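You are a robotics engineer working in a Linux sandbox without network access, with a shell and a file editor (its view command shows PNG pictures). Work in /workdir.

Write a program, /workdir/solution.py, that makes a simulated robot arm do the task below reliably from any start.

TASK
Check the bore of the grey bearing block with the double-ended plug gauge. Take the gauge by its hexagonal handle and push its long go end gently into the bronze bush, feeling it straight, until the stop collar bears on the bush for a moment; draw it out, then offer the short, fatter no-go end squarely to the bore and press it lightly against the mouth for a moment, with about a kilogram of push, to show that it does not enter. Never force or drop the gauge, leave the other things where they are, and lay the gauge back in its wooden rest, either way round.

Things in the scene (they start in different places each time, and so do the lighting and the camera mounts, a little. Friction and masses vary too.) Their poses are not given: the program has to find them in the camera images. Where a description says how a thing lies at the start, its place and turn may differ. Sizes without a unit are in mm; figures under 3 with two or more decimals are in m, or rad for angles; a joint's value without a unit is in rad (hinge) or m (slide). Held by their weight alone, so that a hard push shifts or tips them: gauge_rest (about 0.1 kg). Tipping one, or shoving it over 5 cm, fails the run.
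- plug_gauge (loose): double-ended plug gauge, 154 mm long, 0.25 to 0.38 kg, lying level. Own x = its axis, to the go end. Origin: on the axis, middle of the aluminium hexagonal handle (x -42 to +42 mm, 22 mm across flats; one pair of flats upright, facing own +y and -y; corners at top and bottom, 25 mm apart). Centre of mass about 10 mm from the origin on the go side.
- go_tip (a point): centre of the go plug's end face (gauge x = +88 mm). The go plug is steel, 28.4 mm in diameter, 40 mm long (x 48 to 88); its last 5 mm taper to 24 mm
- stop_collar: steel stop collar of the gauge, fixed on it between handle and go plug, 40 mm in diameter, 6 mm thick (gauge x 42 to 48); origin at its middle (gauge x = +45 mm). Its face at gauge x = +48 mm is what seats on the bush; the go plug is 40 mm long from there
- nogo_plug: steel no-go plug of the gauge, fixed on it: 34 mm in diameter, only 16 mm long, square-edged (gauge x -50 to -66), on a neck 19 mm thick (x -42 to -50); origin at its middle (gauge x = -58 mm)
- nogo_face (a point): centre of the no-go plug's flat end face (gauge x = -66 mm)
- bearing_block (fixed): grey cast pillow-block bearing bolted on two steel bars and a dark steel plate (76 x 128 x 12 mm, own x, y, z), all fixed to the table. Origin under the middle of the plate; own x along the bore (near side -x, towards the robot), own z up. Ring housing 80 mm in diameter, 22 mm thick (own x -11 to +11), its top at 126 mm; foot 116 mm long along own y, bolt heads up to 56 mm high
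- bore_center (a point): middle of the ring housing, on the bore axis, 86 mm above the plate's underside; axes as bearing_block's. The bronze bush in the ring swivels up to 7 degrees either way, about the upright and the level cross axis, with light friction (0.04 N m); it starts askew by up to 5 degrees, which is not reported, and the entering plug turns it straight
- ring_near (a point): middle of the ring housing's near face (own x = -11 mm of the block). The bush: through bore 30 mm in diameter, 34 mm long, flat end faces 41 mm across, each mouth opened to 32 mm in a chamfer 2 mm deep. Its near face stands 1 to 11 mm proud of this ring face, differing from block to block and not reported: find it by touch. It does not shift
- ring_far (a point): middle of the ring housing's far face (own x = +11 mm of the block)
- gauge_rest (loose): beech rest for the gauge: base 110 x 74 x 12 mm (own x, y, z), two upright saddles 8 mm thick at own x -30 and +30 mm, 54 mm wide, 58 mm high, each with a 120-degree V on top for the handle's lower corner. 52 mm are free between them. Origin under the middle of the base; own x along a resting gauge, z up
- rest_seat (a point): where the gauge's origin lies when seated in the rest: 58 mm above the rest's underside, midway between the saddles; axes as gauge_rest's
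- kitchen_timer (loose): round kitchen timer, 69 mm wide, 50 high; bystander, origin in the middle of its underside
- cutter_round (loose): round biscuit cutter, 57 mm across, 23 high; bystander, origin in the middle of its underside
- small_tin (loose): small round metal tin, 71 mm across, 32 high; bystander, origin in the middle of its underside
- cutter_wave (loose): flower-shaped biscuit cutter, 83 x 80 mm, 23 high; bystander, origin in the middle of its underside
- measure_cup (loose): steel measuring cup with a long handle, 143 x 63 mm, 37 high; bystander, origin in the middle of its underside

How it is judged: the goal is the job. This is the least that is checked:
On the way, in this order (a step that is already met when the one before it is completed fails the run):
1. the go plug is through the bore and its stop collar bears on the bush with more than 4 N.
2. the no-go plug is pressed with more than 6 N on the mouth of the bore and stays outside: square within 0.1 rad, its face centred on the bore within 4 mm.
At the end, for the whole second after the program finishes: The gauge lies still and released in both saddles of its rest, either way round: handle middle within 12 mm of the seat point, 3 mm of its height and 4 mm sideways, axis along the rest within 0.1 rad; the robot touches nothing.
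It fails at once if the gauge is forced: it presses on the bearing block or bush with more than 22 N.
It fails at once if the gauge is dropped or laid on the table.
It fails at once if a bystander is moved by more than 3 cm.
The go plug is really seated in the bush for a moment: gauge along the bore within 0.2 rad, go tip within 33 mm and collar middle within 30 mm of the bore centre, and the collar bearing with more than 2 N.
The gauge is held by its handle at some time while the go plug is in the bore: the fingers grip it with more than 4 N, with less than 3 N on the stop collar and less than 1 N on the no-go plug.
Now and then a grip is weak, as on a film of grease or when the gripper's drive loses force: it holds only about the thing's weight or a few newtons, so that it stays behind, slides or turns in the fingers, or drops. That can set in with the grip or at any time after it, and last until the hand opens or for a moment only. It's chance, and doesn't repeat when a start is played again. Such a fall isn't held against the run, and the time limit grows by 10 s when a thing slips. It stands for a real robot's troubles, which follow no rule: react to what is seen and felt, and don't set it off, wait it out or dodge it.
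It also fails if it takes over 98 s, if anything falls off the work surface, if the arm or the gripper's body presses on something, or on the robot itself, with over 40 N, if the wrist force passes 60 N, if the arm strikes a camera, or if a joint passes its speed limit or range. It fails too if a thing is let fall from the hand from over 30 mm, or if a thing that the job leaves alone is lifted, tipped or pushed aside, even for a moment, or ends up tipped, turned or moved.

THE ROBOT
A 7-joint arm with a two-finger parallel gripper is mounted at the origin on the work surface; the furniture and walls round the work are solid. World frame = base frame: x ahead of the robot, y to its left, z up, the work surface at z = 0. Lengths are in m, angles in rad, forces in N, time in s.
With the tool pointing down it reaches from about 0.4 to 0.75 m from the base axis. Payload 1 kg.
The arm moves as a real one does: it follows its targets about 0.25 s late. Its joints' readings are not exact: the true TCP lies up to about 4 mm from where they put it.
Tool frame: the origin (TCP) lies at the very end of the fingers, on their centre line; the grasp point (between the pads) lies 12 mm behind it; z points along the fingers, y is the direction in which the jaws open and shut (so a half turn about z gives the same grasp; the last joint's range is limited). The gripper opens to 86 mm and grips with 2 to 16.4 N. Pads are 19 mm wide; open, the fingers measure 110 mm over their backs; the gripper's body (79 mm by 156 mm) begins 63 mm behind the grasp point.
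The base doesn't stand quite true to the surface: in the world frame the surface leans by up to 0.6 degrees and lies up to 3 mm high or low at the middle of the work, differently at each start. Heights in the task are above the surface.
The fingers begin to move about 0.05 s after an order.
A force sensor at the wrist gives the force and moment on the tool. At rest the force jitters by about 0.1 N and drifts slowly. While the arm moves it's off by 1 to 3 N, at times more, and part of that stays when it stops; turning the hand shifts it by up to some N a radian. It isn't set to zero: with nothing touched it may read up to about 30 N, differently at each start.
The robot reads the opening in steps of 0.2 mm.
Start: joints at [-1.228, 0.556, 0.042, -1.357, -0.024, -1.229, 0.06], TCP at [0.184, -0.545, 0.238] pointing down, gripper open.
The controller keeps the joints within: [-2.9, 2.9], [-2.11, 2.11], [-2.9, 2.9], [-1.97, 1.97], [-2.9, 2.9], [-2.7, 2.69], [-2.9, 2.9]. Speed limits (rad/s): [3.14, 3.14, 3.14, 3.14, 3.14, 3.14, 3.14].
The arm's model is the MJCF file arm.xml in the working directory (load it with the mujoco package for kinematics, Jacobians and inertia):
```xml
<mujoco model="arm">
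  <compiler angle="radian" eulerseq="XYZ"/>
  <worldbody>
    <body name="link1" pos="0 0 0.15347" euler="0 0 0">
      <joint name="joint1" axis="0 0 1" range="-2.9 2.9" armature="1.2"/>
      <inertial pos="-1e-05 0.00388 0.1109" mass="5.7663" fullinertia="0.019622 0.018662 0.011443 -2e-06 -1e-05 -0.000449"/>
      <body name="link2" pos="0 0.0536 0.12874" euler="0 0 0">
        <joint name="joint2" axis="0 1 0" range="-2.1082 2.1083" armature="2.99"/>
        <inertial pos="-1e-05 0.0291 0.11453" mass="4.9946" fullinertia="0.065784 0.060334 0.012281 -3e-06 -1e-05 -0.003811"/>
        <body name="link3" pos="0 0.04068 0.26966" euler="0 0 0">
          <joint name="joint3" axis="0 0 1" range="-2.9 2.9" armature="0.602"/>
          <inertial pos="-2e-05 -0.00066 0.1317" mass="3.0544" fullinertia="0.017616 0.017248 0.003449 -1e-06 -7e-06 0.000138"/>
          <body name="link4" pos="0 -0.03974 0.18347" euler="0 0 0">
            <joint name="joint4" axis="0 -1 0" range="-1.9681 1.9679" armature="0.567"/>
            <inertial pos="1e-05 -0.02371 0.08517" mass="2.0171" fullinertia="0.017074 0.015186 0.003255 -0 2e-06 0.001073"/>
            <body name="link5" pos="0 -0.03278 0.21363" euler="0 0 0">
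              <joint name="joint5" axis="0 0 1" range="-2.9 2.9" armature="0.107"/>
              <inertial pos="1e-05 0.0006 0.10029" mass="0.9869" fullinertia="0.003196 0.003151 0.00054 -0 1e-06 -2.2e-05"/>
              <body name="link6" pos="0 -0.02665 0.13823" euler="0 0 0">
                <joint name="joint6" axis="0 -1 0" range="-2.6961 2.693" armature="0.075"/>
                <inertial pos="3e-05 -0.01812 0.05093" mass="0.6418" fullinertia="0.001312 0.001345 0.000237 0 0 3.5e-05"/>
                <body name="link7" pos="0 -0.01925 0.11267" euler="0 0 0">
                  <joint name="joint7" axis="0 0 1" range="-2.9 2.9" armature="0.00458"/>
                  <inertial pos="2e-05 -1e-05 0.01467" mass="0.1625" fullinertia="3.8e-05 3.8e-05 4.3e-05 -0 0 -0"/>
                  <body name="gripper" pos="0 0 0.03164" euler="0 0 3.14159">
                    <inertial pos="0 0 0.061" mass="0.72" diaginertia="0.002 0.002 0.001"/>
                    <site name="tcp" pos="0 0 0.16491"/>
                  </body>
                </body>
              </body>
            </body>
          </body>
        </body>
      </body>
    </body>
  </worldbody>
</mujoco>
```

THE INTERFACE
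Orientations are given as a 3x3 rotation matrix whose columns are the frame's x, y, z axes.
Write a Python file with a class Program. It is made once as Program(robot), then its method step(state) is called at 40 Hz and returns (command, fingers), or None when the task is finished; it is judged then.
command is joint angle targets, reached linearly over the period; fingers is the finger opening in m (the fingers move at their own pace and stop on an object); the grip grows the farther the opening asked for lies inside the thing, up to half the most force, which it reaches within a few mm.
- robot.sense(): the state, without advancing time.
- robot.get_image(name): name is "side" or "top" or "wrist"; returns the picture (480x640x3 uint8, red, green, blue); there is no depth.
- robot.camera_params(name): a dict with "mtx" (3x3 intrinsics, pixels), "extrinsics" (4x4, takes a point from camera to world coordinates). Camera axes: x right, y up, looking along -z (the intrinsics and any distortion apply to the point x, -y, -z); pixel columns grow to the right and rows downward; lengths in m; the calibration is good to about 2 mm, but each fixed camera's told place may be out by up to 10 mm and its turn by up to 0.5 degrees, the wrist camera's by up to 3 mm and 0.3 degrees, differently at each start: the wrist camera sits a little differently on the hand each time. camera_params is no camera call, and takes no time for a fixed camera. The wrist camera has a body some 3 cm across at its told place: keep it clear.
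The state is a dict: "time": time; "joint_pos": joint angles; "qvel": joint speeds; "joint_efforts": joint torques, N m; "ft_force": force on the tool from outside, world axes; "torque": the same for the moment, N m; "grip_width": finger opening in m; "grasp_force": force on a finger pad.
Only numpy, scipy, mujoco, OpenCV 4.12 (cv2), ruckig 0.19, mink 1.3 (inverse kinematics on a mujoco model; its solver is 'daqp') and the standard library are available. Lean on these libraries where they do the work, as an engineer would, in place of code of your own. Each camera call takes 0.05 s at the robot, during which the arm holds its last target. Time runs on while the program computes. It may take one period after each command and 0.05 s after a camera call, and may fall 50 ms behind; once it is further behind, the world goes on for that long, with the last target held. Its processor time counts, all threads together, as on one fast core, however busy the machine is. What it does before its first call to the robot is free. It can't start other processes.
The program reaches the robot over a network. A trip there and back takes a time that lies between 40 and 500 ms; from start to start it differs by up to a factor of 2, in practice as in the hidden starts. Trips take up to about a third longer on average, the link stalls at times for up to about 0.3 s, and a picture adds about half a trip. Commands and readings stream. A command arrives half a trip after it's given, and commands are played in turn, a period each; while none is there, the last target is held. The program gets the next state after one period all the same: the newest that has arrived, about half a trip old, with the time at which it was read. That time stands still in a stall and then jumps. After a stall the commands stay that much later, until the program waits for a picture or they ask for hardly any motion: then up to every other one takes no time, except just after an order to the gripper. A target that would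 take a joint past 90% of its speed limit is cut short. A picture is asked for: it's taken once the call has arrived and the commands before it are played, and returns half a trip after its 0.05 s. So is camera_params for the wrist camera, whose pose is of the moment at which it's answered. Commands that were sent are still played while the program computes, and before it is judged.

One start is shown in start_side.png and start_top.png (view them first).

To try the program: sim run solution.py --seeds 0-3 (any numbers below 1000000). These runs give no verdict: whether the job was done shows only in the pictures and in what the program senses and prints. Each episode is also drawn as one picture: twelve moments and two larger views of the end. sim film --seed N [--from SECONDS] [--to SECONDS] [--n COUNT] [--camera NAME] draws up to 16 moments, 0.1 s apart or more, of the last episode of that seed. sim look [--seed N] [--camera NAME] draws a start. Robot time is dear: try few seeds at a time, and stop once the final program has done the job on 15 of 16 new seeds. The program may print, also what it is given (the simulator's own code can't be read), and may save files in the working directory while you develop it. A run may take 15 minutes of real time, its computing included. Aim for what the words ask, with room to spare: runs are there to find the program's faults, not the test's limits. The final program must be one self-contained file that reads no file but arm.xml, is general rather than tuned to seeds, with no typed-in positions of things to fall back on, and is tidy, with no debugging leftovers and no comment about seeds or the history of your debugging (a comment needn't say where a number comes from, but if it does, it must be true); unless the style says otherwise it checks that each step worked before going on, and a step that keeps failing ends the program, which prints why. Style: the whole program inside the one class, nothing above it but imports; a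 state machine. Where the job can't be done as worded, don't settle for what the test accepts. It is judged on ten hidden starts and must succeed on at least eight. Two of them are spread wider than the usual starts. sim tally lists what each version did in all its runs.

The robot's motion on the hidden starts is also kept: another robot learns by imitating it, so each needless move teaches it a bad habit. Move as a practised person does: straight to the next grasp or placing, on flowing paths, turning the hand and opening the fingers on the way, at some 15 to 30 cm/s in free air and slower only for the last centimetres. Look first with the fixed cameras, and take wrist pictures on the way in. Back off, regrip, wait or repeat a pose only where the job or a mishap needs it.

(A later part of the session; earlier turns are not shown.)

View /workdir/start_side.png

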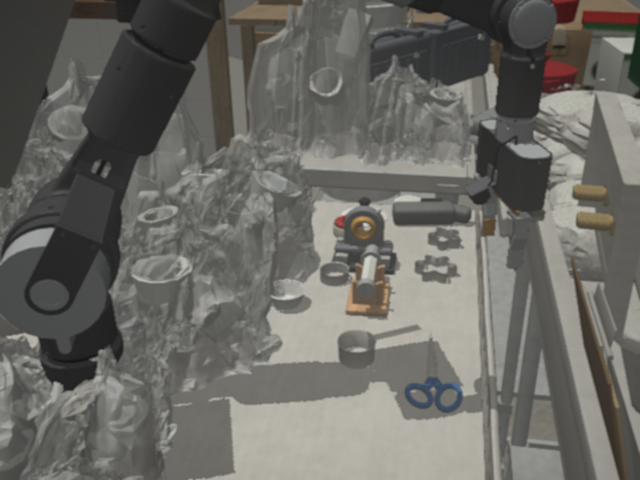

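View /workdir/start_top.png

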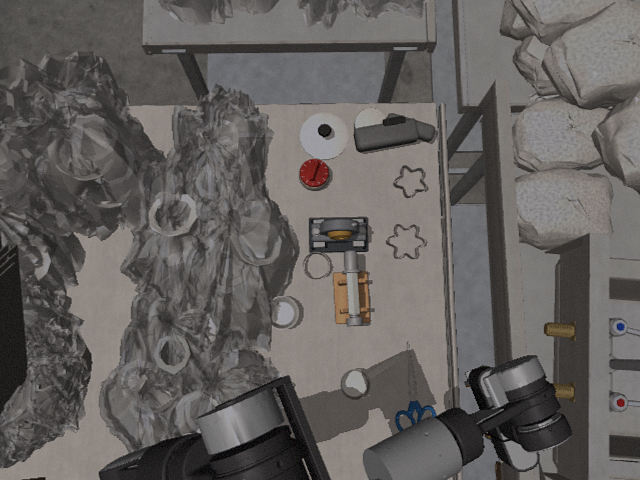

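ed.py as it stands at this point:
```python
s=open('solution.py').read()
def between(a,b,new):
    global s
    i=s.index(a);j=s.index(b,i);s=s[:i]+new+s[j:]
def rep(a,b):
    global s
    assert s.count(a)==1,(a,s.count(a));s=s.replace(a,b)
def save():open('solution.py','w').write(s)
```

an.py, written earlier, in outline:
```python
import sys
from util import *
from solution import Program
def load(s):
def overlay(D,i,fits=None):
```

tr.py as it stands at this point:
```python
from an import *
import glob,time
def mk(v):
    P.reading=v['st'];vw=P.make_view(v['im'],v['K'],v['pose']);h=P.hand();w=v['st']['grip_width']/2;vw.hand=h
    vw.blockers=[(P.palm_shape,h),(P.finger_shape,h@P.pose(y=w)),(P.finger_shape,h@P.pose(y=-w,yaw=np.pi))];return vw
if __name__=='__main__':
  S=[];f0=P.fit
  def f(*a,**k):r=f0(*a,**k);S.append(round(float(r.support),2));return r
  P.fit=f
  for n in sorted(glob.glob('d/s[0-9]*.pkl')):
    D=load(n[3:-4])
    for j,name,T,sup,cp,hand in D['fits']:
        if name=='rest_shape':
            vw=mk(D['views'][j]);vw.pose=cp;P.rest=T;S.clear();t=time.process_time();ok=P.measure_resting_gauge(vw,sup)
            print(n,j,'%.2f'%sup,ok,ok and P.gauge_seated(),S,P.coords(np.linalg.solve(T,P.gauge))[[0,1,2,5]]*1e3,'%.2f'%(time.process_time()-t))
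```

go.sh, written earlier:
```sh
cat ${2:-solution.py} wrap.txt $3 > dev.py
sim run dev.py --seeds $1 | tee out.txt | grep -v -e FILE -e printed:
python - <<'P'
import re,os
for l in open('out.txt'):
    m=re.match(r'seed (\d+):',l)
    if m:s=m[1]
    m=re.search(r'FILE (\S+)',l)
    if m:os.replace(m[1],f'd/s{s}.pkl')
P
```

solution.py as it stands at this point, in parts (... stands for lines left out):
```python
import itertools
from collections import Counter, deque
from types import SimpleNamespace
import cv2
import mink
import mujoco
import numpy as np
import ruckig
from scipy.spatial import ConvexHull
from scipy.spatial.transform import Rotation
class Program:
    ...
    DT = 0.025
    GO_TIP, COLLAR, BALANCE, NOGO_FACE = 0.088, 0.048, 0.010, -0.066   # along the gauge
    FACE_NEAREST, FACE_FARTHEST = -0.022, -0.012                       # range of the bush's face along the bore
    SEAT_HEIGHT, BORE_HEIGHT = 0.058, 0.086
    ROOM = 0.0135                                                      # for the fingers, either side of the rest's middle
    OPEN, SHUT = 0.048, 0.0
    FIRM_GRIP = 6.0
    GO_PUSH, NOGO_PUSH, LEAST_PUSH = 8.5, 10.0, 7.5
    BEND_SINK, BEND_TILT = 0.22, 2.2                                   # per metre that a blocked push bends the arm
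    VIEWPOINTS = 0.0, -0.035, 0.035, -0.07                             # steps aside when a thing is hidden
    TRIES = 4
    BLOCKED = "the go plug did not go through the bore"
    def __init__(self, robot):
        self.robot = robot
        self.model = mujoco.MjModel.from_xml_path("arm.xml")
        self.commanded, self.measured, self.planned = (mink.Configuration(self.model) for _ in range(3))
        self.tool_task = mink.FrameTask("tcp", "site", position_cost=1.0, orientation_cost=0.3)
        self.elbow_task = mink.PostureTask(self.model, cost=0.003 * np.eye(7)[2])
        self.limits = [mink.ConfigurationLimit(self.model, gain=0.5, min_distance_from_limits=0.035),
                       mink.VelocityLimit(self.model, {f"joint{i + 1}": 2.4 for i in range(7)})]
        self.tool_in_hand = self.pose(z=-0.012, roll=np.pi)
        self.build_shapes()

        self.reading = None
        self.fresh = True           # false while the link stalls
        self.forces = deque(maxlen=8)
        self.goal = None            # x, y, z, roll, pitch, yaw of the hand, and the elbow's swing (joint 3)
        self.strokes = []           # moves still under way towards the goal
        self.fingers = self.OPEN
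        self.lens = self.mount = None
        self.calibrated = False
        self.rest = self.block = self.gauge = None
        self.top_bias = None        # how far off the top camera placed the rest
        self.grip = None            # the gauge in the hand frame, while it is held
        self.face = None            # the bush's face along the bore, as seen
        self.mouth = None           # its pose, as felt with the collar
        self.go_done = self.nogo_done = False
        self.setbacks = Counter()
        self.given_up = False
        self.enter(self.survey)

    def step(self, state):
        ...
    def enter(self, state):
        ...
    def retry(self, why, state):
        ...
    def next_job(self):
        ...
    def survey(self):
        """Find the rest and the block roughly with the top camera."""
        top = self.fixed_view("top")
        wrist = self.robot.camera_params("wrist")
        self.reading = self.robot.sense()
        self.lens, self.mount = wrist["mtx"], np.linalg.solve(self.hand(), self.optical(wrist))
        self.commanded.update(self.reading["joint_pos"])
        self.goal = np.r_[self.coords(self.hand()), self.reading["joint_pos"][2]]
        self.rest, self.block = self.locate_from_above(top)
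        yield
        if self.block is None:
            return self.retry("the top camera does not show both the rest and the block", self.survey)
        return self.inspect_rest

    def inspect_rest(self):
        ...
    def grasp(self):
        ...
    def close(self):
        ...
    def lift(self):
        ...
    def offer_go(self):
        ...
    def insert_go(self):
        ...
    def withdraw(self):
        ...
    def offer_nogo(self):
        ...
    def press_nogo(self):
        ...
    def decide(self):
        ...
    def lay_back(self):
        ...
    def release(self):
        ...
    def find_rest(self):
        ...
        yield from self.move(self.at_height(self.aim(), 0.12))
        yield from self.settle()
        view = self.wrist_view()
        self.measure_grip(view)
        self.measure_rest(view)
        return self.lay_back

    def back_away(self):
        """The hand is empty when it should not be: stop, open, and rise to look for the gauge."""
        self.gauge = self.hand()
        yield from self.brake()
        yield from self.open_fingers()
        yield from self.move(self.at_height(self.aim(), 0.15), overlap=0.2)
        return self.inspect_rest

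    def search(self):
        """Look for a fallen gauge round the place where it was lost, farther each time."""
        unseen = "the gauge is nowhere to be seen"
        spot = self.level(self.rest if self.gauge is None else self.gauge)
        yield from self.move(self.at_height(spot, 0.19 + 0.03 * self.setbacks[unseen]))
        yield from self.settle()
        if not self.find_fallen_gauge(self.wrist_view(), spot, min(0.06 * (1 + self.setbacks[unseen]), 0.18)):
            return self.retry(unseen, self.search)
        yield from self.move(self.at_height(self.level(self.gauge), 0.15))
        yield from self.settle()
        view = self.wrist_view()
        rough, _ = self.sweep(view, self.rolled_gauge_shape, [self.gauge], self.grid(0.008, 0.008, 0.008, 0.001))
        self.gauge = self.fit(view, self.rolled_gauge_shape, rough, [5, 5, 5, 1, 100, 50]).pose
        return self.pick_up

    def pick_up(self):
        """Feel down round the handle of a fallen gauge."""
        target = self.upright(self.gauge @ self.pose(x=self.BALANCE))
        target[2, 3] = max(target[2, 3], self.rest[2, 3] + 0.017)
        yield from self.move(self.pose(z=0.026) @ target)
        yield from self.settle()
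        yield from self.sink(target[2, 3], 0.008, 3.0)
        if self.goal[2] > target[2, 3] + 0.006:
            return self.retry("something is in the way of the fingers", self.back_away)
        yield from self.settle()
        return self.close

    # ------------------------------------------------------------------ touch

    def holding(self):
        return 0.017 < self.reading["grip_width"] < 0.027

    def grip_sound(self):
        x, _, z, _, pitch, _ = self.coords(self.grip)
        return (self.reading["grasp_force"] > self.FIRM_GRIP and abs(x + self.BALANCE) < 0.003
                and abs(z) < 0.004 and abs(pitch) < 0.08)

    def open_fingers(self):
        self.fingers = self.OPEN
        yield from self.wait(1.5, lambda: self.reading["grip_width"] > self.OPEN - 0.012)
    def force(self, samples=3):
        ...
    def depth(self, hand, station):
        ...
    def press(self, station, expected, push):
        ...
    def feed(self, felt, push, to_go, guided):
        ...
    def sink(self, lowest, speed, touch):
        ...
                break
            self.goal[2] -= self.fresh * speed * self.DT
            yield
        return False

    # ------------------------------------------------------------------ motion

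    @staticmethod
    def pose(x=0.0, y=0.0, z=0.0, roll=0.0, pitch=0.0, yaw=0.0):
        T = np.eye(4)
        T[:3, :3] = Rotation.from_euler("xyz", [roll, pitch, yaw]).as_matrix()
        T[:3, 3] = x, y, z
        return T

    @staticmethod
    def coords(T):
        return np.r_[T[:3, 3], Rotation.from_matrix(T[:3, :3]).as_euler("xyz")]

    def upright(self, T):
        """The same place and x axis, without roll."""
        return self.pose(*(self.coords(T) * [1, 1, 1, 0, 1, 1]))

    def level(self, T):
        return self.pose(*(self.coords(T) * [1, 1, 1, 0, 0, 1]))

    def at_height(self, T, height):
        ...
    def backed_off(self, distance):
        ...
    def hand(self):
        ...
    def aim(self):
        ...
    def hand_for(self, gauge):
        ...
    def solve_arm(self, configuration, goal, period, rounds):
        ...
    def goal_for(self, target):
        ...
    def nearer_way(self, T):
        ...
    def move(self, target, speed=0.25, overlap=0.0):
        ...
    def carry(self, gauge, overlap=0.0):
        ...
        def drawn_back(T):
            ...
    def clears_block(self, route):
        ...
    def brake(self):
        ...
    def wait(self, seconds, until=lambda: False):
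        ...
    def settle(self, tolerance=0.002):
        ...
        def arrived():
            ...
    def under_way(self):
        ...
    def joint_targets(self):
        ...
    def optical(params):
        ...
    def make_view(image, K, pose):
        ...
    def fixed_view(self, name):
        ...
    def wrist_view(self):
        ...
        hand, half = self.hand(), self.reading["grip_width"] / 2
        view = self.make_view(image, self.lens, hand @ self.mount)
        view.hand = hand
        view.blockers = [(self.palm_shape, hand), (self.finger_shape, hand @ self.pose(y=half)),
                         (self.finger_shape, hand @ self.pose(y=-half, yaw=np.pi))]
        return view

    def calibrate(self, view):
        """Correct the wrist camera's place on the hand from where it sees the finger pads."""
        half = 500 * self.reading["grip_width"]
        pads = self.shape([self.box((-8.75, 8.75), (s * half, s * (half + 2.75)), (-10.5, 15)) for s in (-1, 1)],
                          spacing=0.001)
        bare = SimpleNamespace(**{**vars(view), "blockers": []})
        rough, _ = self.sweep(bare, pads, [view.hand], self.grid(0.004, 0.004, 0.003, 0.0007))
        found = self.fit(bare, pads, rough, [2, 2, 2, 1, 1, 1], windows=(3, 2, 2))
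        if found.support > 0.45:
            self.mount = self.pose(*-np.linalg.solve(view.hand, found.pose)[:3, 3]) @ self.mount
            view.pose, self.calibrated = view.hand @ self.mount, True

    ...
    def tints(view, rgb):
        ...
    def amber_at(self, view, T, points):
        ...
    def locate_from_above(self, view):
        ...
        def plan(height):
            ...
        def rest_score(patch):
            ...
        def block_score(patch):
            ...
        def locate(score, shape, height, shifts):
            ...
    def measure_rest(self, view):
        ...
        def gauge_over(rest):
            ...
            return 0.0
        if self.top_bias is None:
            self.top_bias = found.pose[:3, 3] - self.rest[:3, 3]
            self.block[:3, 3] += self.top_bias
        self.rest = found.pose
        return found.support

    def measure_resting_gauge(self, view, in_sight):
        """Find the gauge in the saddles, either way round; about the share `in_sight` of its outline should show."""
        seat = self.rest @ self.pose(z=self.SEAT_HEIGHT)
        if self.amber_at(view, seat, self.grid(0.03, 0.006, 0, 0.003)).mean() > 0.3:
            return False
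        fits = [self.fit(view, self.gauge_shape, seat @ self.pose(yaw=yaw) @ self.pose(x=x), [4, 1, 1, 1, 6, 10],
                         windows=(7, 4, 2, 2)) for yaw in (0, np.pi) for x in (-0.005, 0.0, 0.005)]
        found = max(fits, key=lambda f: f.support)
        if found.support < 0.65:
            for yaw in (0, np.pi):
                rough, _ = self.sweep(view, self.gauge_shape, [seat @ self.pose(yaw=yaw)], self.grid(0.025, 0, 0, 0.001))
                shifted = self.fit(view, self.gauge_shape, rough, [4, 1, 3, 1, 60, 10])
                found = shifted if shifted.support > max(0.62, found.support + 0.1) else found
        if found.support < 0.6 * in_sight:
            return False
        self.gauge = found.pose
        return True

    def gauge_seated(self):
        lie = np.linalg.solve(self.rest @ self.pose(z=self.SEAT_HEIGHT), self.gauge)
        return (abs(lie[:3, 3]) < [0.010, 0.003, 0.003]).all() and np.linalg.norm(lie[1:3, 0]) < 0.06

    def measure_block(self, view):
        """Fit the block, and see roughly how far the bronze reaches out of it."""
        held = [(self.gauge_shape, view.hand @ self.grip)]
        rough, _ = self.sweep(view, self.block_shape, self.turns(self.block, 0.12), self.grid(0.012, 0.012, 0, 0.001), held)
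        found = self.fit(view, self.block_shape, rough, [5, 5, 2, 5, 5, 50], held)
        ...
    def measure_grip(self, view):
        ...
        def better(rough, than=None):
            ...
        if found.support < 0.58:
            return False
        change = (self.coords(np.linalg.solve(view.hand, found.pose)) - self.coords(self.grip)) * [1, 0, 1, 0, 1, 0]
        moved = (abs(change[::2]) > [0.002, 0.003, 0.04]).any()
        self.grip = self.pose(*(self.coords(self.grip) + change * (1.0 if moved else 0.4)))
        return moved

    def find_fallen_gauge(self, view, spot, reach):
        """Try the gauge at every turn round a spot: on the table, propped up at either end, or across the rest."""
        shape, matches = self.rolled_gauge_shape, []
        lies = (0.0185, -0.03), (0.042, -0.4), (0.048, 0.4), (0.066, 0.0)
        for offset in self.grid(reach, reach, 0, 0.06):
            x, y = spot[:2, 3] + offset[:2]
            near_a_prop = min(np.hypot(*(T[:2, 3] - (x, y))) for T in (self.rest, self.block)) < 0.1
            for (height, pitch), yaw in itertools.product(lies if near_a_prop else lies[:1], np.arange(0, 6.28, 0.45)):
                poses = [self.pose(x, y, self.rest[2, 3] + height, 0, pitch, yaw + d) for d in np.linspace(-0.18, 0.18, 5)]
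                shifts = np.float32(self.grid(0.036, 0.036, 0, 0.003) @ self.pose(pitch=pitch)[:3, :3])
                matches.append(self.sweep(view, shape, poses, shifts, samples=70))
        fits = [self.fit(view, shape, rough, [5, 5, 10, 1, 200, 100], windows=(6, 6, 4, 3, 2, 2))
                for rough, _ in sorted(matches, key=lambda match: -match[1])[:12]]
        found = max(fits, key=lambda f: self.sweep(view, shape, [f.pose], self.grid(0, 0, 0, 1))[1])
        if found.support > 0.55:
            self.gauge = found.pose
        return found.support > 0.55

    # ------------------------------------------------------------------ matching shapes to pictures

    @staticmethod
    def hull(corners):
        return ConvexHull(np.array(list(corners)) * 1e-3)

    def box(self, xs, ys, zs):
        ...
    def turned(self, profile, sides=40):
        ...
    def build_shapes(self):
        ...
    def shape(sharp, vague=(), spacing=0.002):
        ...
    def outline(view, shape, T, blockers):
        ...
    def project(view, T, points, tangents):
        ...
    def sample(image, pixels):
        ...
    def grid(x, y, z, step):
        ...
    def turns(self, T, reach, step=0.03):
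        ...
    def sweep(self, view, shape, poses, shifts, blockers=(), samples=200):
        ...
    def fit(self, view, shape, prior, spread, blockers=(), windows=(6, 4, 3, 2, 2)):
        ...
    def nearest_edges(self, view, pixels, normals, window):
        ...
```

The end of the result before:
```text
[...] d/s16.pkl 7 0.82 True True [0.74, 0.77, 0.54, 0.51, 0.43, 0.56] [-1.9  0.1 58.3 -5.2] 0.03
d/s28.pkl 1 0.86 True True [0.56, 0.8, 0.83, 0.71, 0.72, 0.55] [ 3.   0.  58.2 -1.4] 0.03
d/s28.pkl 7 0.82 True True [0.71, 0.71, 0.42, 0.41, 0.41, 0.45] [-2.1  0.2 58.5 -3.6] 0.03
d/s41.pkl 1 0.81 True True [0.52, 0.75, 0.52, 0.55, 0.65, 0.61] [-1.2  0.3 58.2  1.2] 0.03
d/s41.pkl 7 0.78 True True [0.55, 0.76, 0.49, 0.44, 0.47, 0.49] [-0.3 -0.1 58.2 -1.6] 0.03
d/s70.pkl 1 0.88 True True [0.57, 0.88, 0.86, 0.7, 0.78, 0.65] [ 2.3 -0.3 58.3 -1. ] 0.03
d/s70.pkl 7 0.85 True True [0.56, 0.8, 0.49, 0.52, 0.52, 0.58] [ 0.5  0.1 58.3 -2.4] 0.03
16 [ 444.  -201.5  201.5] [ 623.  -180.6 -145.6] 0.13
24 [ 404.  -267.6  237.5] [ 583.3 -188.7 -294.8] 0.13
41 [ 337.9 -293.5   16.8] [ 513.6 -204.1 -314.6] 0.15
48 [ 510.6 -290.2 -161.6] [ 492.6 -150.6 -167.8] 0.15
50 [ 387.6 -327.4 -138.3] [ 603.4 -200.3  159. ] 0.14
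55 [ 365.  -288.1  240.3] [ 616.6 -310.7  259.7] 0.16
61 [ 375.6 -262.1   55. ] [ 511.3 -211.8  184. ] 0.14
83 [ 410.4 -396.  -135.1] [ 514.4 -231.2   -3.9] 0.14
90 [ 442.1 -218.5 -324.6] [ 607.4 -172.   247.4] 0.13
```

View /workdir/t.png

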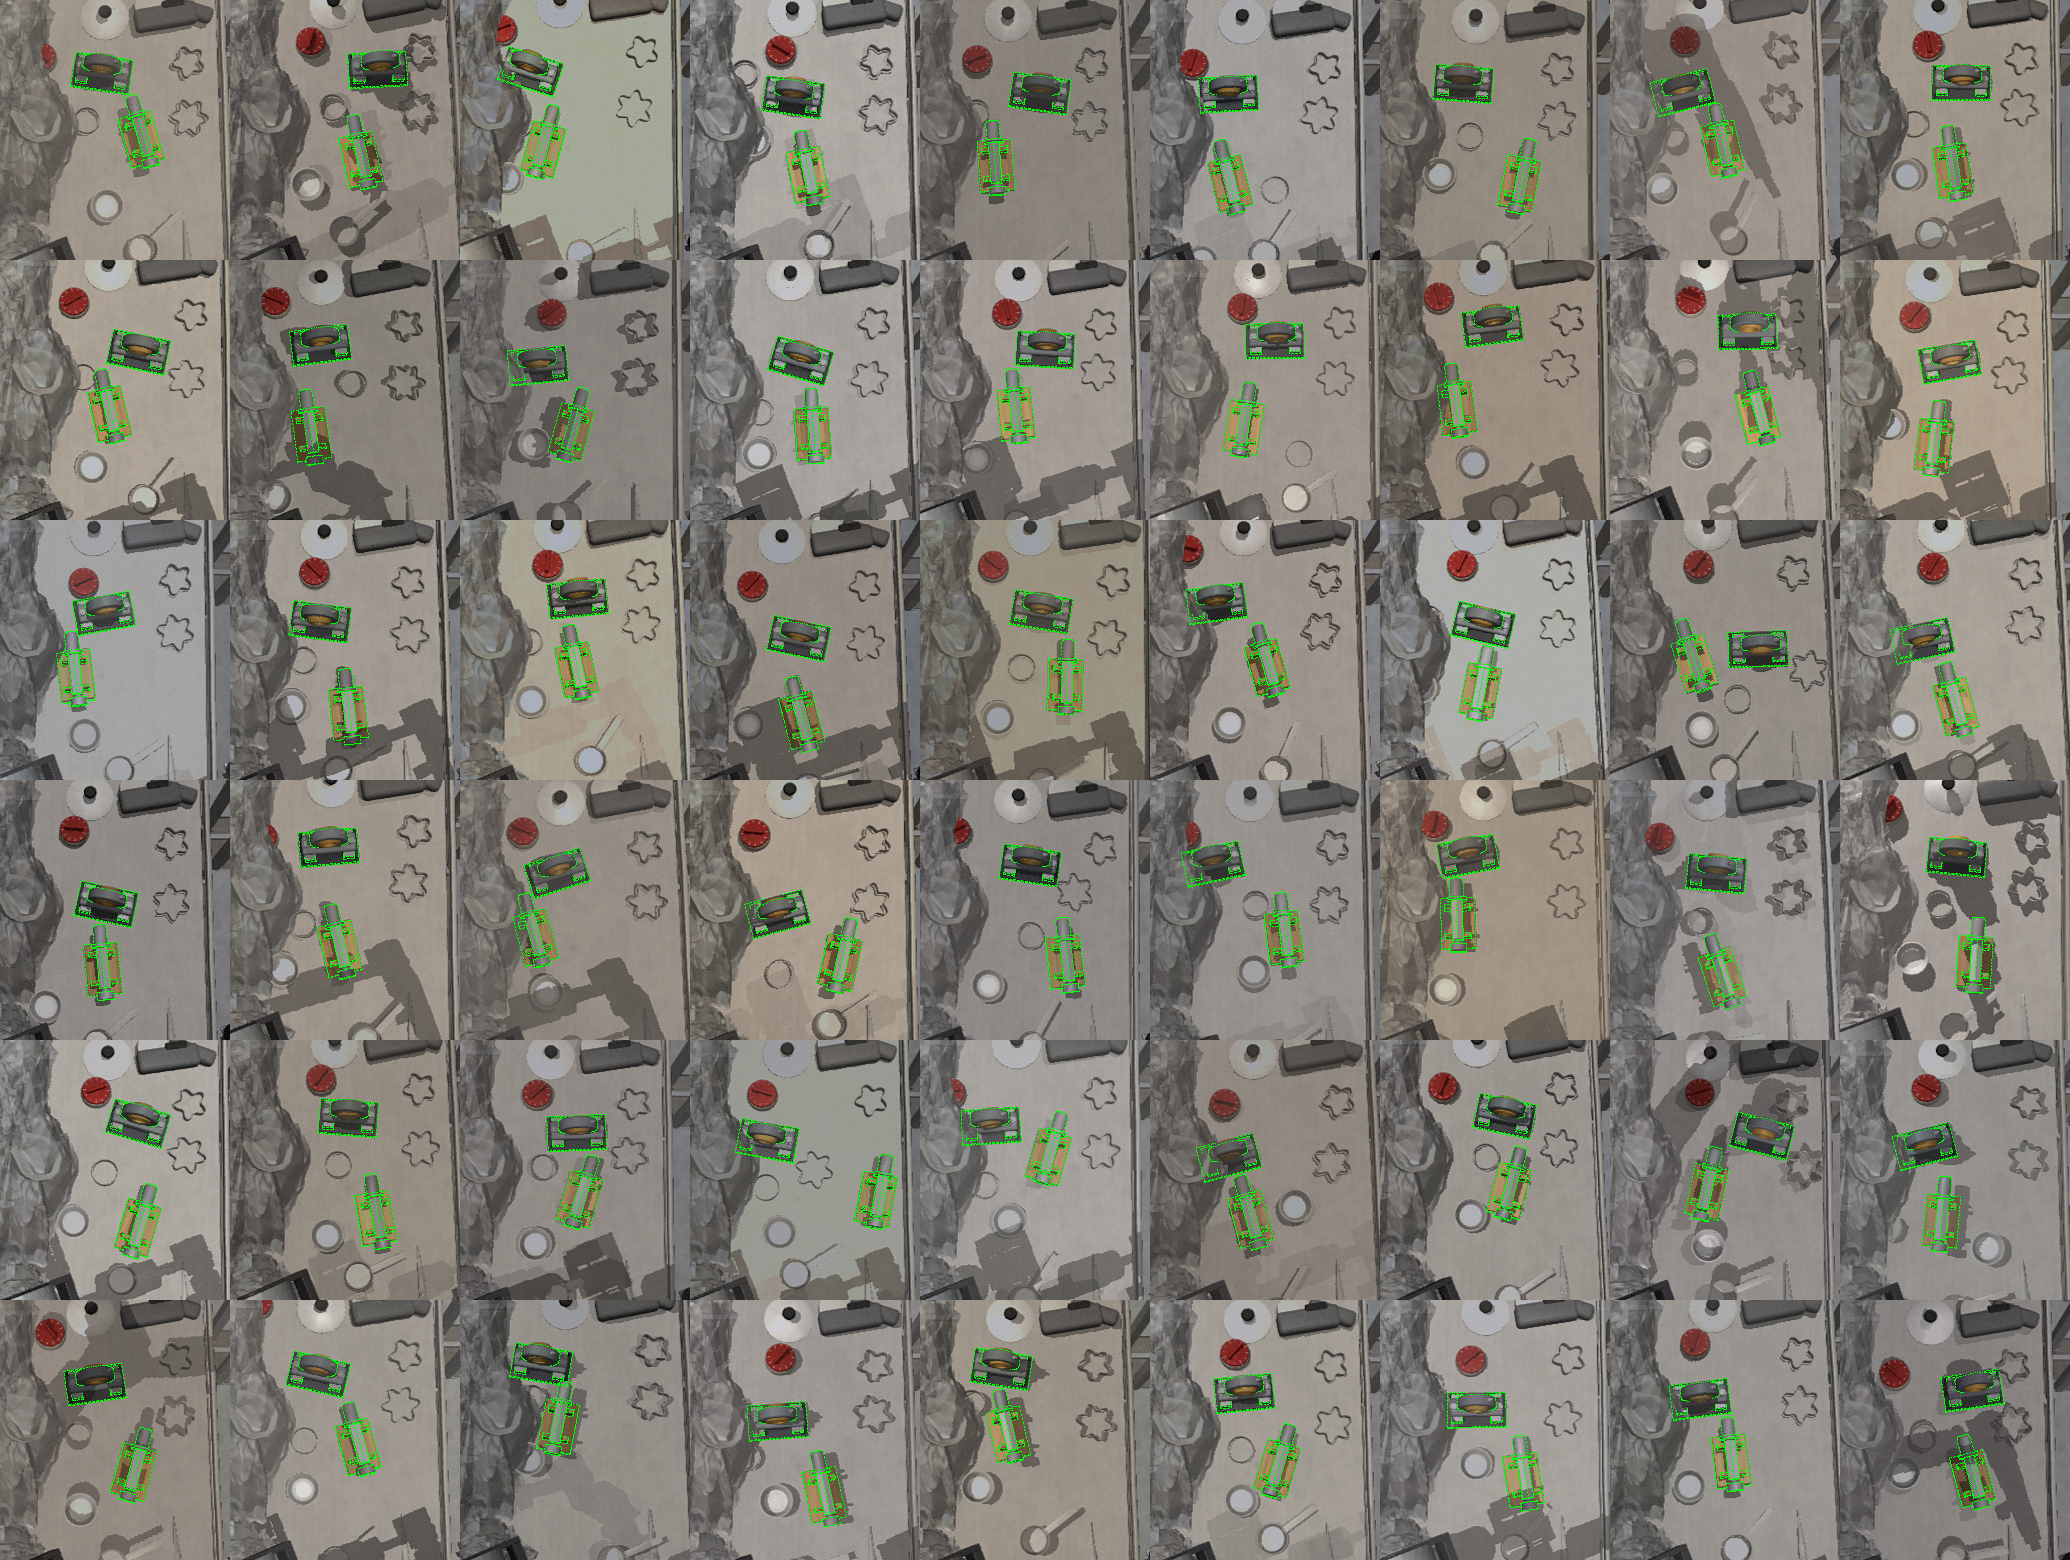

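```bash
cd /workdir; cat > e6.py <<'E'
from ed import *
between('    def measure_resting_gauge','    def gauge_seated','''    def measure_resting_gauge(self, view, in_sight):
        """Find the gauge in the saddles; about the share `in_sight` of its outline should show.

        It is taken to lie the other way round than last known, or far off its seat, only on clear evidence.
        """
        seats = sorted((self.rest @ self.pose(z=self.SEAT_HEIGHT, yaw=yaw) for yaw in (0, np.pi)),
                       key=lambda seat: -seat[:3, 0] @ self.gauge[:3, 0])
        if self.amber_at(view, seats[0], self.grid(0.03, 0.006, 0, 0.003)).mean() > 0.3:
            return False
        found = max((self.fit(view, self.gauge_shape, seats[0] @ self.pose(x=x), [4, 1, 1, 1, 6, 10])
                     for x in (-0.004, 0.0, 0.004)), key=lambda f: f.support)
        for seat in seats:
            rough, _ = self.sweep(view, self.gauge_shape, [seat], self.grid(0.025, 0, 0, 0.001), samples=600)
            other = self.fit(view, self.gauge_shape, rough, [4, 1, 2, 1, 30, 10])
            if other.support > max(0.62, found.support + 0.12):
                found = other
        if found.support < 0.6 * in_sight:
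            return False
        self.gauge = found.pose
        return True

''')
rep('''self.survey)
        return self.inspect_rest''','''self.survey)
        self.gauge = self.rest @ self.pose(z=self.SEAT_HEIGHT)
        return self.inspect_rest''')
rep("self.level(self.rest if self.gauge is None else self.gauge)","self.level(self.gauge)")
save()
E
python e6.py
cat > inj.sh <<'E'
# seed state delay force(0=drop) duration
cat > inj.txt <<X
Dev=Program
class Program(Dev):
    t0=None; over=False; w=0.0205
    def step(s,st):
        on=s.t0 is not None and not s.over and s.t0<st['time']<s.t0+$5
        g=st['grasp_force']
        if s.t0 is None:
            sense=s.robot.sense
            if s.state and s.state.__name__=='$2':
                s.t0=st['time']+$3; print('  inject at %.1f'%s.t0); s.FIRM_GRIP=-1
        out=Dev.step(s,st)
        if out is None: return None
        if s.t0 is not None and out[1]>0.03: s.over=True
        if on and not s.over:
            if $4==0: return out[0],0.0262
            s.w=min(s.w+0.00002*(g-$4),0.0219); return out[0],s.w
        return out
X
bash go.sh $1 solution.py inj.txt
E
bash inj.sh 101 offer_go 0 2.0 99; bash inj.sh 102 offer_nogo 1.0 0 0.4; bash inj.sh 100 offer_go 0.2 0 0.4
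```

```text
seed 101: ran (48.31 s, 0.35 s of it while the program computed)
  peaks (forces smoothed over 0.04 s; joint_speed as a share of its limit): {'wrist_N': 10.02, 'joint_speed': 0.57}
      inject at 5.3
      dbg exp -13.0 borne 5.7 [ -6.7   0.1   1.8   2.1 -69.7  -2.4] grip [-15.3  -4.  -42.5]
    14.8 s: the collar did not bear on the bush
    16.3 s: the gauge is loose or has shifted in the fingers
      dbg down 10.7 True
      dbg exp -12.5 borne 8.5 [-13.5  -0.3   0.4   5.1  -4.7  -3.8] grip [-10.   -0.4  -3.9]
    The go end enters: its collar bore on the bush with 8.5 N.
      dbg exp -13.5 borne 9.5 [ -12.7    0.1   -0.8   -6.7   -6.  3138.4] grip [ -9.9  -1.2 -15.5]
    The no-go end stays out under 9.5 N.
      dbg down -0.7 True
    The gauge is back in its rest.
seed 101 drawn, picture: /workdir/pics/film_22_101.png
1 run
seed 102: ran (69.08 s, 16.05 s of it while the program computed)
  peaks (forces smoothed over 0.04 s; joint_speed as a share of its limit): {'wrist_N': 9.39, 'joint_speed': 0.57}
      dbg exp -13.2 borne 8.4 [-13.1   0.1  -0.    3.   -0.8  -2.2] grip [-9.5 -0.1 -4.4]
    The go end enters: its collar bore on the bush with 8.4 N.
      inject at 14.2
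    14.8 s: the gauge slipped out of the fingers
    17.5 s: the gauge is not in its rest
    19.4 s: the gauge is nowhere to be seen
    21.4 s: the gauge is nowhere to be seen
      dbg down 5.7 True
    33.5 s: something is in the way of the fingers
    36.4 s: the gauge is not in its rest
    38.6 s: the gauge is nowhere to be seen
      dbg down 13.5 True
    50.3 s: something is in the way of the fingers
    52.7 s: the gauge is not in its rest
      dbg down 1.6 True
    64.8 s: something is in the way of the fingers
    67.8 s: the gauge is not in its rest
    Giving up: the gauge is not in its rest, 4 times.
seed 102 drawn, picture: /workdir/pics/film_23_102.png
1 run
seed 100: ran (31.72 s, 0.3 s of it while the program computed)
  peaks (forces smoothed over 0.04 s; joint_speed as a share of its limit): {'wrist_N': 10.27, 'joint_speed': 0.55}
      inject at 5.2
    5.9 s: the gauge slipped out of the fingers
      dbg exp -16.0 borne 8.2 [-16.2   0.5   0.1  -0.4   3.2  -0.9] grip [-9.8  0.4  0.9]
    The go end enters: its collar bore on the bush with 8.2 N.
      dbg exp -16.2 borne 9.3 [ -15.7   -0.1    0.    -1.9    1.4 3141. ] grip [-9.7  0.8  5.3]
    The no-go end stays out under 9.3 N.
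      dbg down 0.6 True
    The gauge is back in its rest.
seed 100 drawn, picture: /workdir/pics/film_24_100.png
1 run
```

```bash
cd /workdir; python an.py 102 | awk '$1>4' | cut -c1-100 | awk 'c[$1]++<4'; python -c "
from an import *
D=load(102);cv2.imwrite('s.png',tile([overlay(D,i,[f for f in D['fits'] if sum(g[0]==i for g in D['fits'])==1]) for i in range(5,17)]))"
```

View /workdir/s.png

```text
5 inspect_rest rest_shape 0.88 [  370.8  -343.7    -2.4    -7.1    -3.3 -3102.1] [   1.5   -1.9 -121
6 search rolled_gauge_shape 0.00 [ 560.1 -214.3   45.6    0.   400.   720. ] [ -95.6   74.3 -141.3  
6 search rolled_gauge_shape 0.35 [  536.4  -241.6    42.2    44.6  -526.  -2077. ] [ -61.3   62.9 -1
6 search rolled_gauge_shape 0.38 [ 517.6 -281.3   47.5   10.3  338.2 1376.3] [  -17.4    60.9  -139.
6 search rolled_gauge_shape 0.43 [  538.   -299.5    60.8     0.     82.9 -1688.7] [  -8.5   86.9 -1
7 search rolled_gauge_shape 0.00 [  605.8  -200.1    63.6     0.      0.  -1243.2] [-125.4  110.6 -1
7 search rolled_gauge_shape 0.00 [ 626.2 -209.3   16.1    0.   -30.  -703.2] [-124.7  133.  -200.7  
7 search rolled_gauge_shape 0.41 [  555.2  -239.3    62.8     0.      8.8 -1610.4] [ -69.7   78.9 -1
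7 search rolled_gauge_shape 0.00 [ 489.7 -169.6   45.6    0.   400.  -253.2] [-108.8   -8.3 -171.2  
8 search rolled_gauge_shape 0.00 [  553.   -156.6    16.1     0.    -30.  -1153.2] [-145.3   45.1 -2
8 search rolled_gauge_shape 0.00 [ 550.  -184.    63.6    0.     0.  1890. ] [ -118.8    52.9  -183.
8 search rolled_gauge_shape 0.49 [  511.7  -178.9     1.8     4.2   175.7 -3000.8] [ -108.8    15.6 
8 search rolled_gauge_shape 0.00 [  564.   -198.4    63.6     0.      0.  -1243.2] [-110.9   71.4 -1
9 search rolled_gauge_shape 0.23 [ 599.3 -238.    18.6   -1.9    3.9   11.2] [   4.4   -0.7 -129.7  
10 inspect_rest rest_shape 0.86 [ 370.8 -344.6   -1.3    2.5    3.4   39.8] [  -0.4   -0.5 -119.2   
11 search rolled_gauge_shape 0.54 [ 512.  -225.7   42.8    5.3 -225.8 -266.6] [ -97.3   11.8 -206.1 
11 search rolled_gauge_shape 0.46 [ 509.  -325.3   45.8   -5.3  465.7 -193.5] [-101.1  -87.7 -203.1 
11 search rolled_gauge_shape 0.44 [ 504.3 -341.2   35.7   17.8 -356.7  224.2] [-106.  -103.6 -213.2 
11 search rolled_gauge_shape 0.60 [ 497.5 -254.8   37.4  -15.6 -275.8 2649.8] [-112.   -17.2 -211.5 
12 search rolled_gauge_shape 0.00 [ 475.3 -202.    64.7    0.     0.   900. ] [-134.1   35.8 -213.3 
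12 search rolled_gauge_shape 0.59 [ 491.  -276.    45.7   -6.  -463.5 2895.5] [-119.   -38.3 -232.4 
12 search rolled_gauge_shape 0.58 [ 509.7 -278.5   72.1   -0.     7.5 2960. ] [-100.3  -41.  -205.9 
12 search rolled_gauge_shape 0.67 [ 492.  -282.6   49.3  -29.2 -365.4 3045. ] [-118.1  -44.9 -228.7 
13 search rolled_gauge_shape 0.19 [ 495.3 -282.3   56.4  -33.8 -336.5 3057.9] [  -2.5   -0.9  -93.7 
14 inspect_rest rest_shape 0.85 [  370.4  -343.7    -2.1    -9.5    -3.7 -3102.6] [   1.    -0.8 -12
15 search rolled_gauge_shape 0.00 [ 618.3 -265.2   63.9    0.     0.  2070. ] [-130.1  -28.  -215.4 
15 search rolled_gauge_shape 0.00 [  624.8  -350.8    63.9     0.      0.  -2503.2] [-143.6   56.8 -
15 search rolled_gauge_shape 0.00 [ 626.2 -314.6   39.9    0.  -400.  -253.2] [-142.    20.6 -239.5 
15 search rolled_gauge_shape 0.43 [ 590.8 -257.3   40.1   33.5 -422.6 2884. ] [-101.9  -33.5 -239.2 
16 search rolled_gauge_shape 0.28 [ 597.2 -238.3    2.4    0.    82.4  -74.7] [  -3.1    3.5 -144.8 
17 inspect_rest rest_shape 0.90 [ 370.6 -344.7   -1.1    3.6    4.8   39.9] [  -0.1   -0.5 -119.5
```

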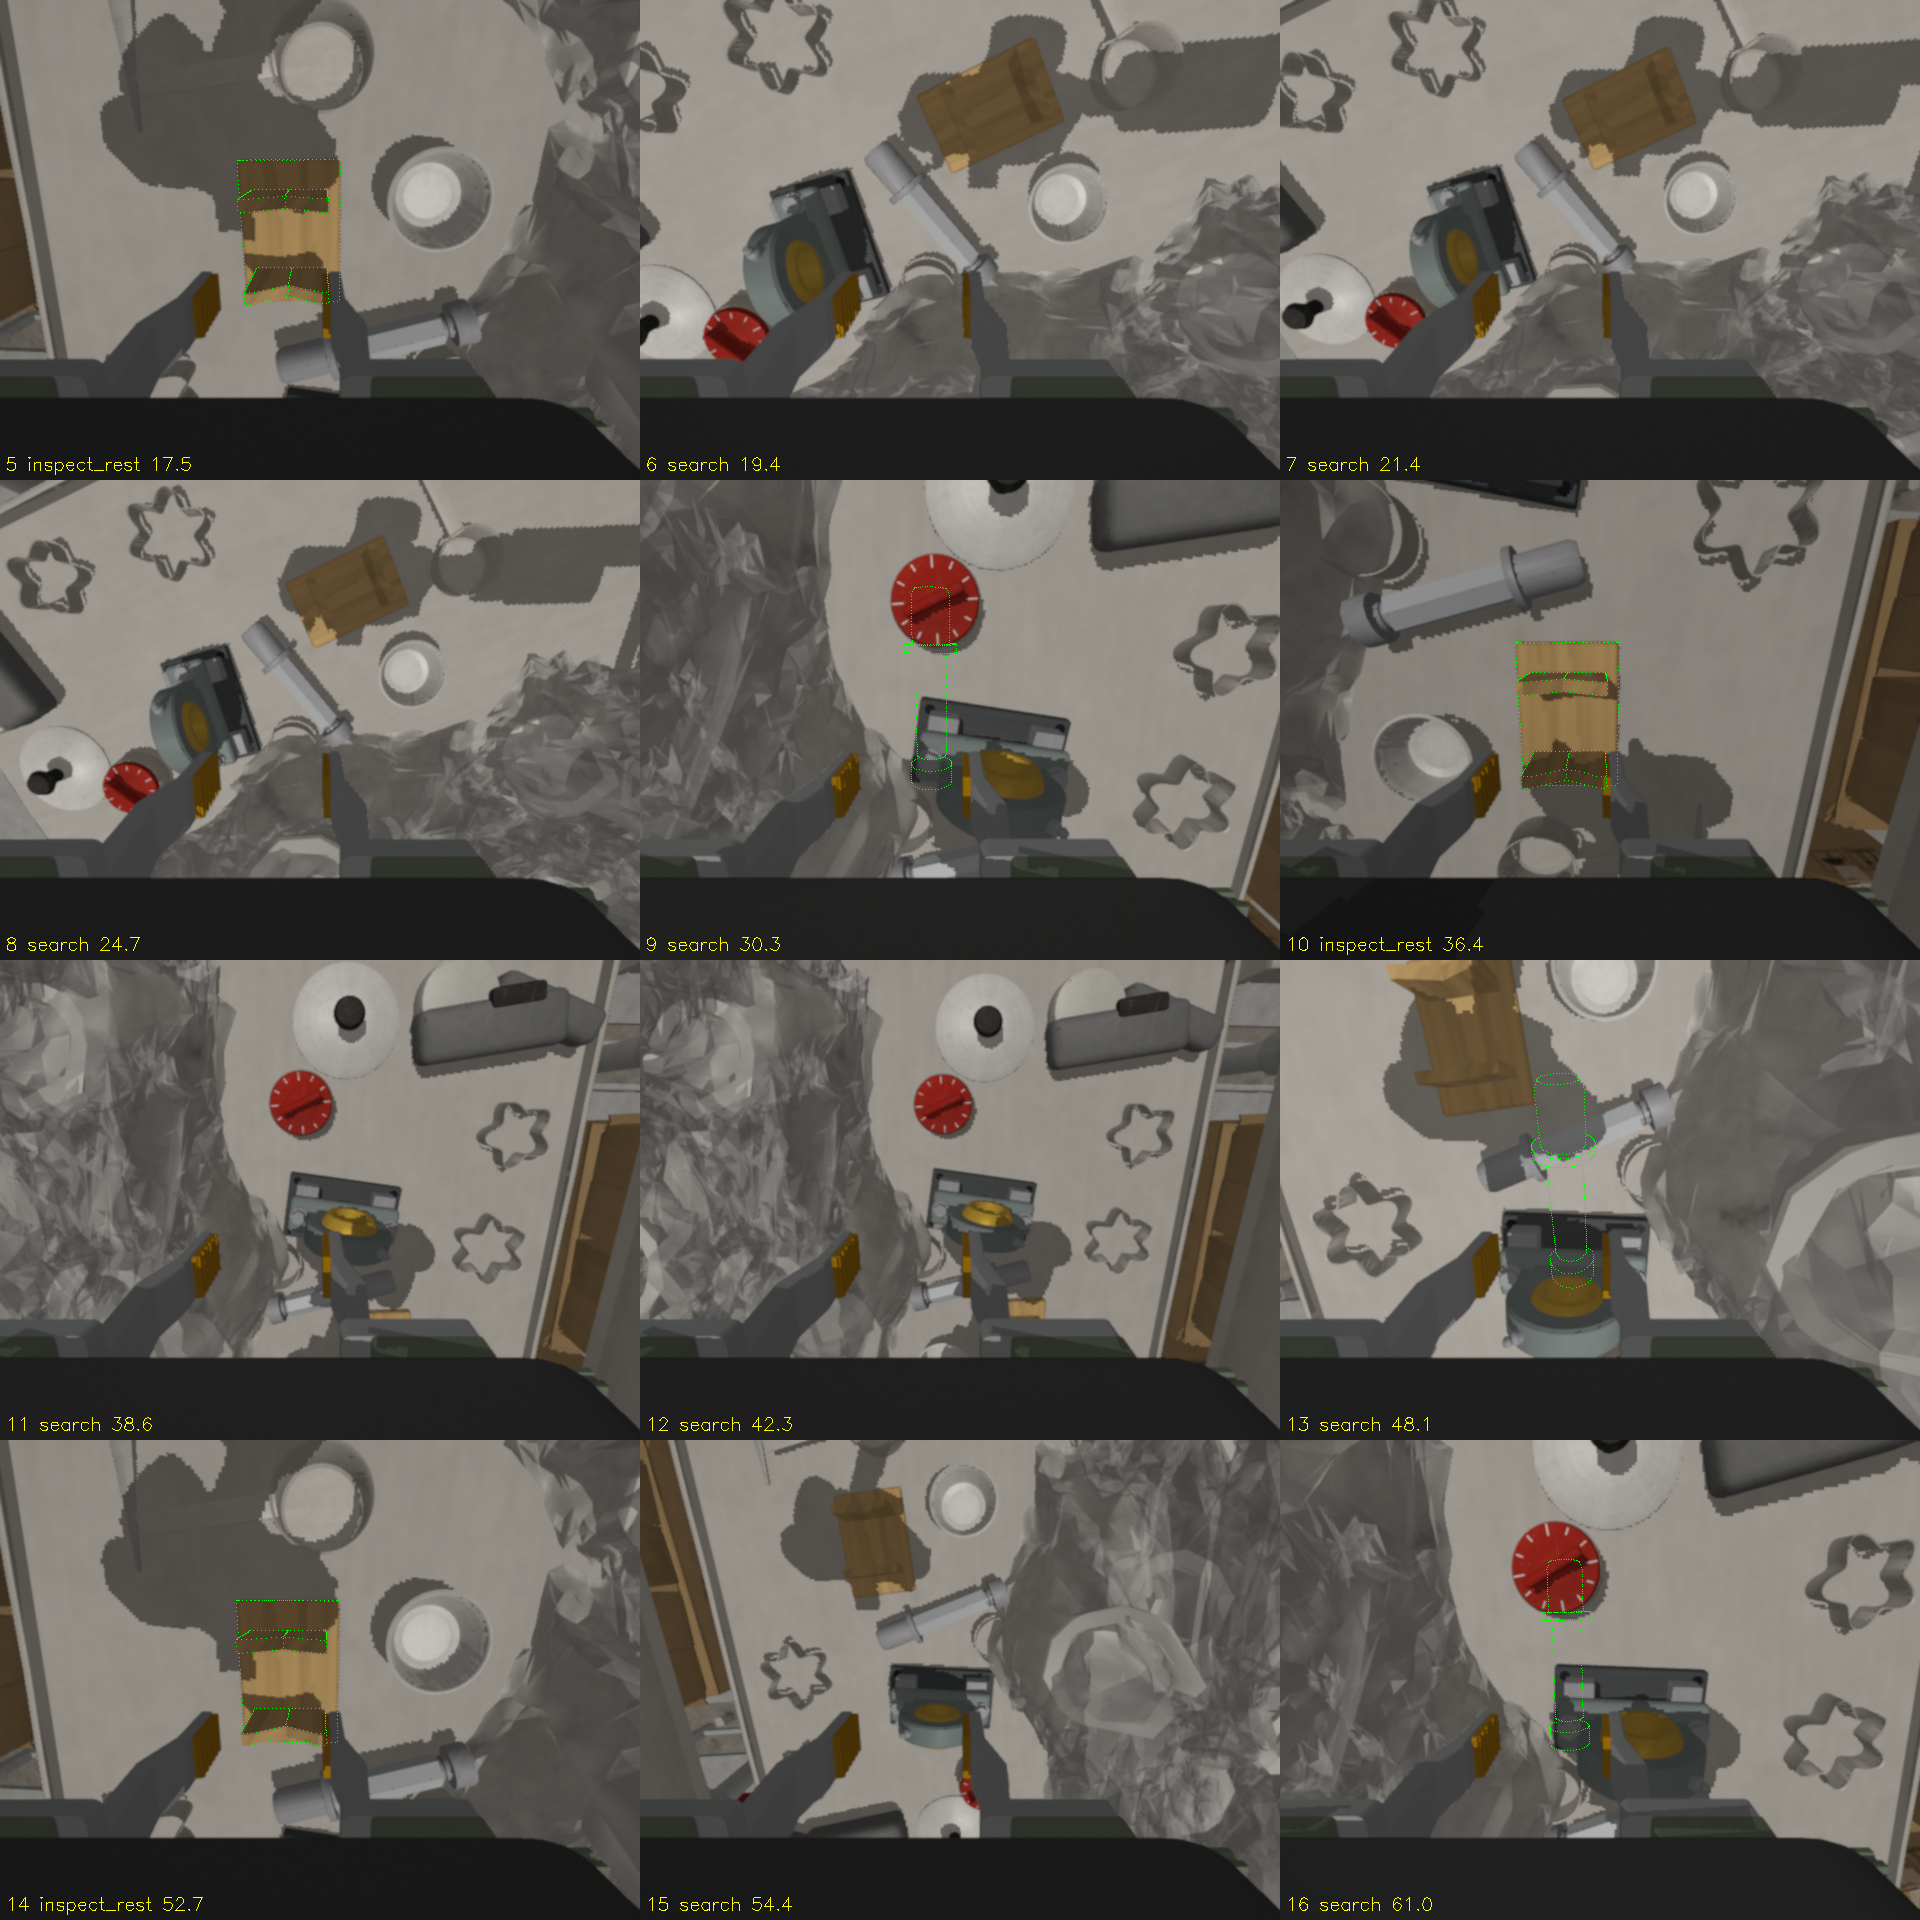

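```bash
cd /workdir; cp d/s102.pkl d/sdrop.pkl; cat > e7.py <<'E'
from ed import *
between('    def back_away','    # ------------------------------------------------------------------ touch','''    def back_away(self):
        """The hand is empty when it should not be: stop, open, and rise to look for the gauge."""
        self.gauge = self.hand()
        yield from self.brake()
        yield from self.open_fingers()
        yield from self.move(self.at_height(self.aim(), 0.16), overlap=0.2)
        return self.inspect_rest if np.linalg.norm((self.gauge - self.rest)[:2, 3]) < 0.1 else self.search

    def search(self):
        """Look for a fallen gauge round the place where it was lost, farther each time, and confirm it close up."""
        unseen = "the gauge is nowhere to be seen"
        tries = self.setbacks[unseen]
        yield from self.move(self.at_height(self.level(self.gauge) @ self.pose(x=-0.04), 0.19 + 0.03 * tries))
        yield from self.settle()
        guess = self.find_fallen_gauge(self.bare(self.wrist_view()), min(0.06 * (1 + tries), 0.18))
        if guess.support < 0.5:
            return self.retry(unseen, self.search)
        yield from self.move(self.at_height(self.level(guess.pose), 0.15))
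        yield from self.settle()
        view = self.wrist_view()
        rough, _ = self.sweep(view, self.rolled_gauge_shape, self.turns(guess.pose, 0.06), self.grid(0.006, 0.03, 0.01, 0.0015))
        found = self.fit(view, self.rolled_gauge_shape, rough, [5, 5, 5, 1, 100, 50])
        if found.support < 0.5:
            return self.retry(unseen, self.search)
        self.gauge = found.pose
        return self.pick_up

    def pick_up(self):
        """Feel down round the handle of a fallen gauge, leaning away from the block if that is close."""
        target = self.upright(self.gauge @ self.pose(x=self.BALANCE))
        x, y = np.linalg.solve(target, self.block)[:2, 3]
        cramped = abs(x) < 0.095 and abs(y) < 0.13
        target = target @ self.pose(roll=0.18 * np.sign(y) * cramped)
        target[2, 3] = max(target[2, 3], self.rest[2, 3] + 0.018)
        yield from self.move(self.pose(z=0.05 if cramped else 0.028) @ target)
        yield from self.settle()
        yield from self.sink(target[2, 3], 0.01, 3.0)
        if self.goal[2] > target[2, 3] + 0.007:
            return self.retry("something is in the way of the fingers", self.back_away)
        yield from self.settle()
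        return self.close

''')
rep('''        bare = SimpleNamespace(**{**vars(view), "blockers": []})
''','''        bare = self.bare(view)
''')
rep('''    def calibrate(''','''    @staticmethod
    def bare(view):
        """The view without allowance for what the hand hides."""
        return SimpleNamespace(**{**vars(view), "blockers": []})

    def calibrate(''')
rep("def find_fallen_gauge(self, view, spot, reach):","def find_fallen_gauge(self, view, reach):")
rep("round a spot:","near its last place:")
rep("x, y = spot[:2, 3]","x, y = self.gauge[:2, 3]")
between("        found = max(fits, key=lambda f: self.sweep","    # ------------------------------------------------------------------ matching",'''        return max(fits, key=lambda f: f.support * self.sweep(view, shape, [f.pose], self.grid(0, 0, 0, 1))[1])

''')
save()
E
python e7.py; cat > tf.py <<'E'
from tr import *
D=load('drop');P.block=D['block'];P.rest=[f[2] for f in D['fits'] if f[1]=='rest_shape'][0]
for i in (6,7,8,10,13,15):
    P.gauge=P.pose(.44,-.26);t=time.process_time();f=P.find_fallen_gauge(P.bare(mk(D['views'][i])),.06);print(i,f.support,P.coords(f.pose)*1e3,time.process_time()-t)
E
OMP_NUM_THREADS=1 OPENBLAS_NUM_THREADS=1 python tf.py
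```

```text
6 0.7050561797752809 [  451.6  -266.4    19.4    -1.2   -30.8 -1293. ] 0.856343657
7 0.7298050139275766 [  451.   -266.1    19.5    -1.1   -30.5 -1296.8] 0.8276223759999999
8 0.7632311977715878 [  450.5  -266.3    19.2    -1.2   -29.9 -1292.7] 0.8682171380000003
10 0.7054054054054054 [  452.3  -266.9    17.4    -1.5   -20.7 -1282.3] 1.033345115
13 0.7337110481586402 [  451.1  -265.7    17.9     1.3   -22.  -1285.2] 0.9204931180000004
15 0.8184357541899442 [  451.2  -265.3    16.5     1.4   -81.  -1289.1] 0.8618093130000002
```

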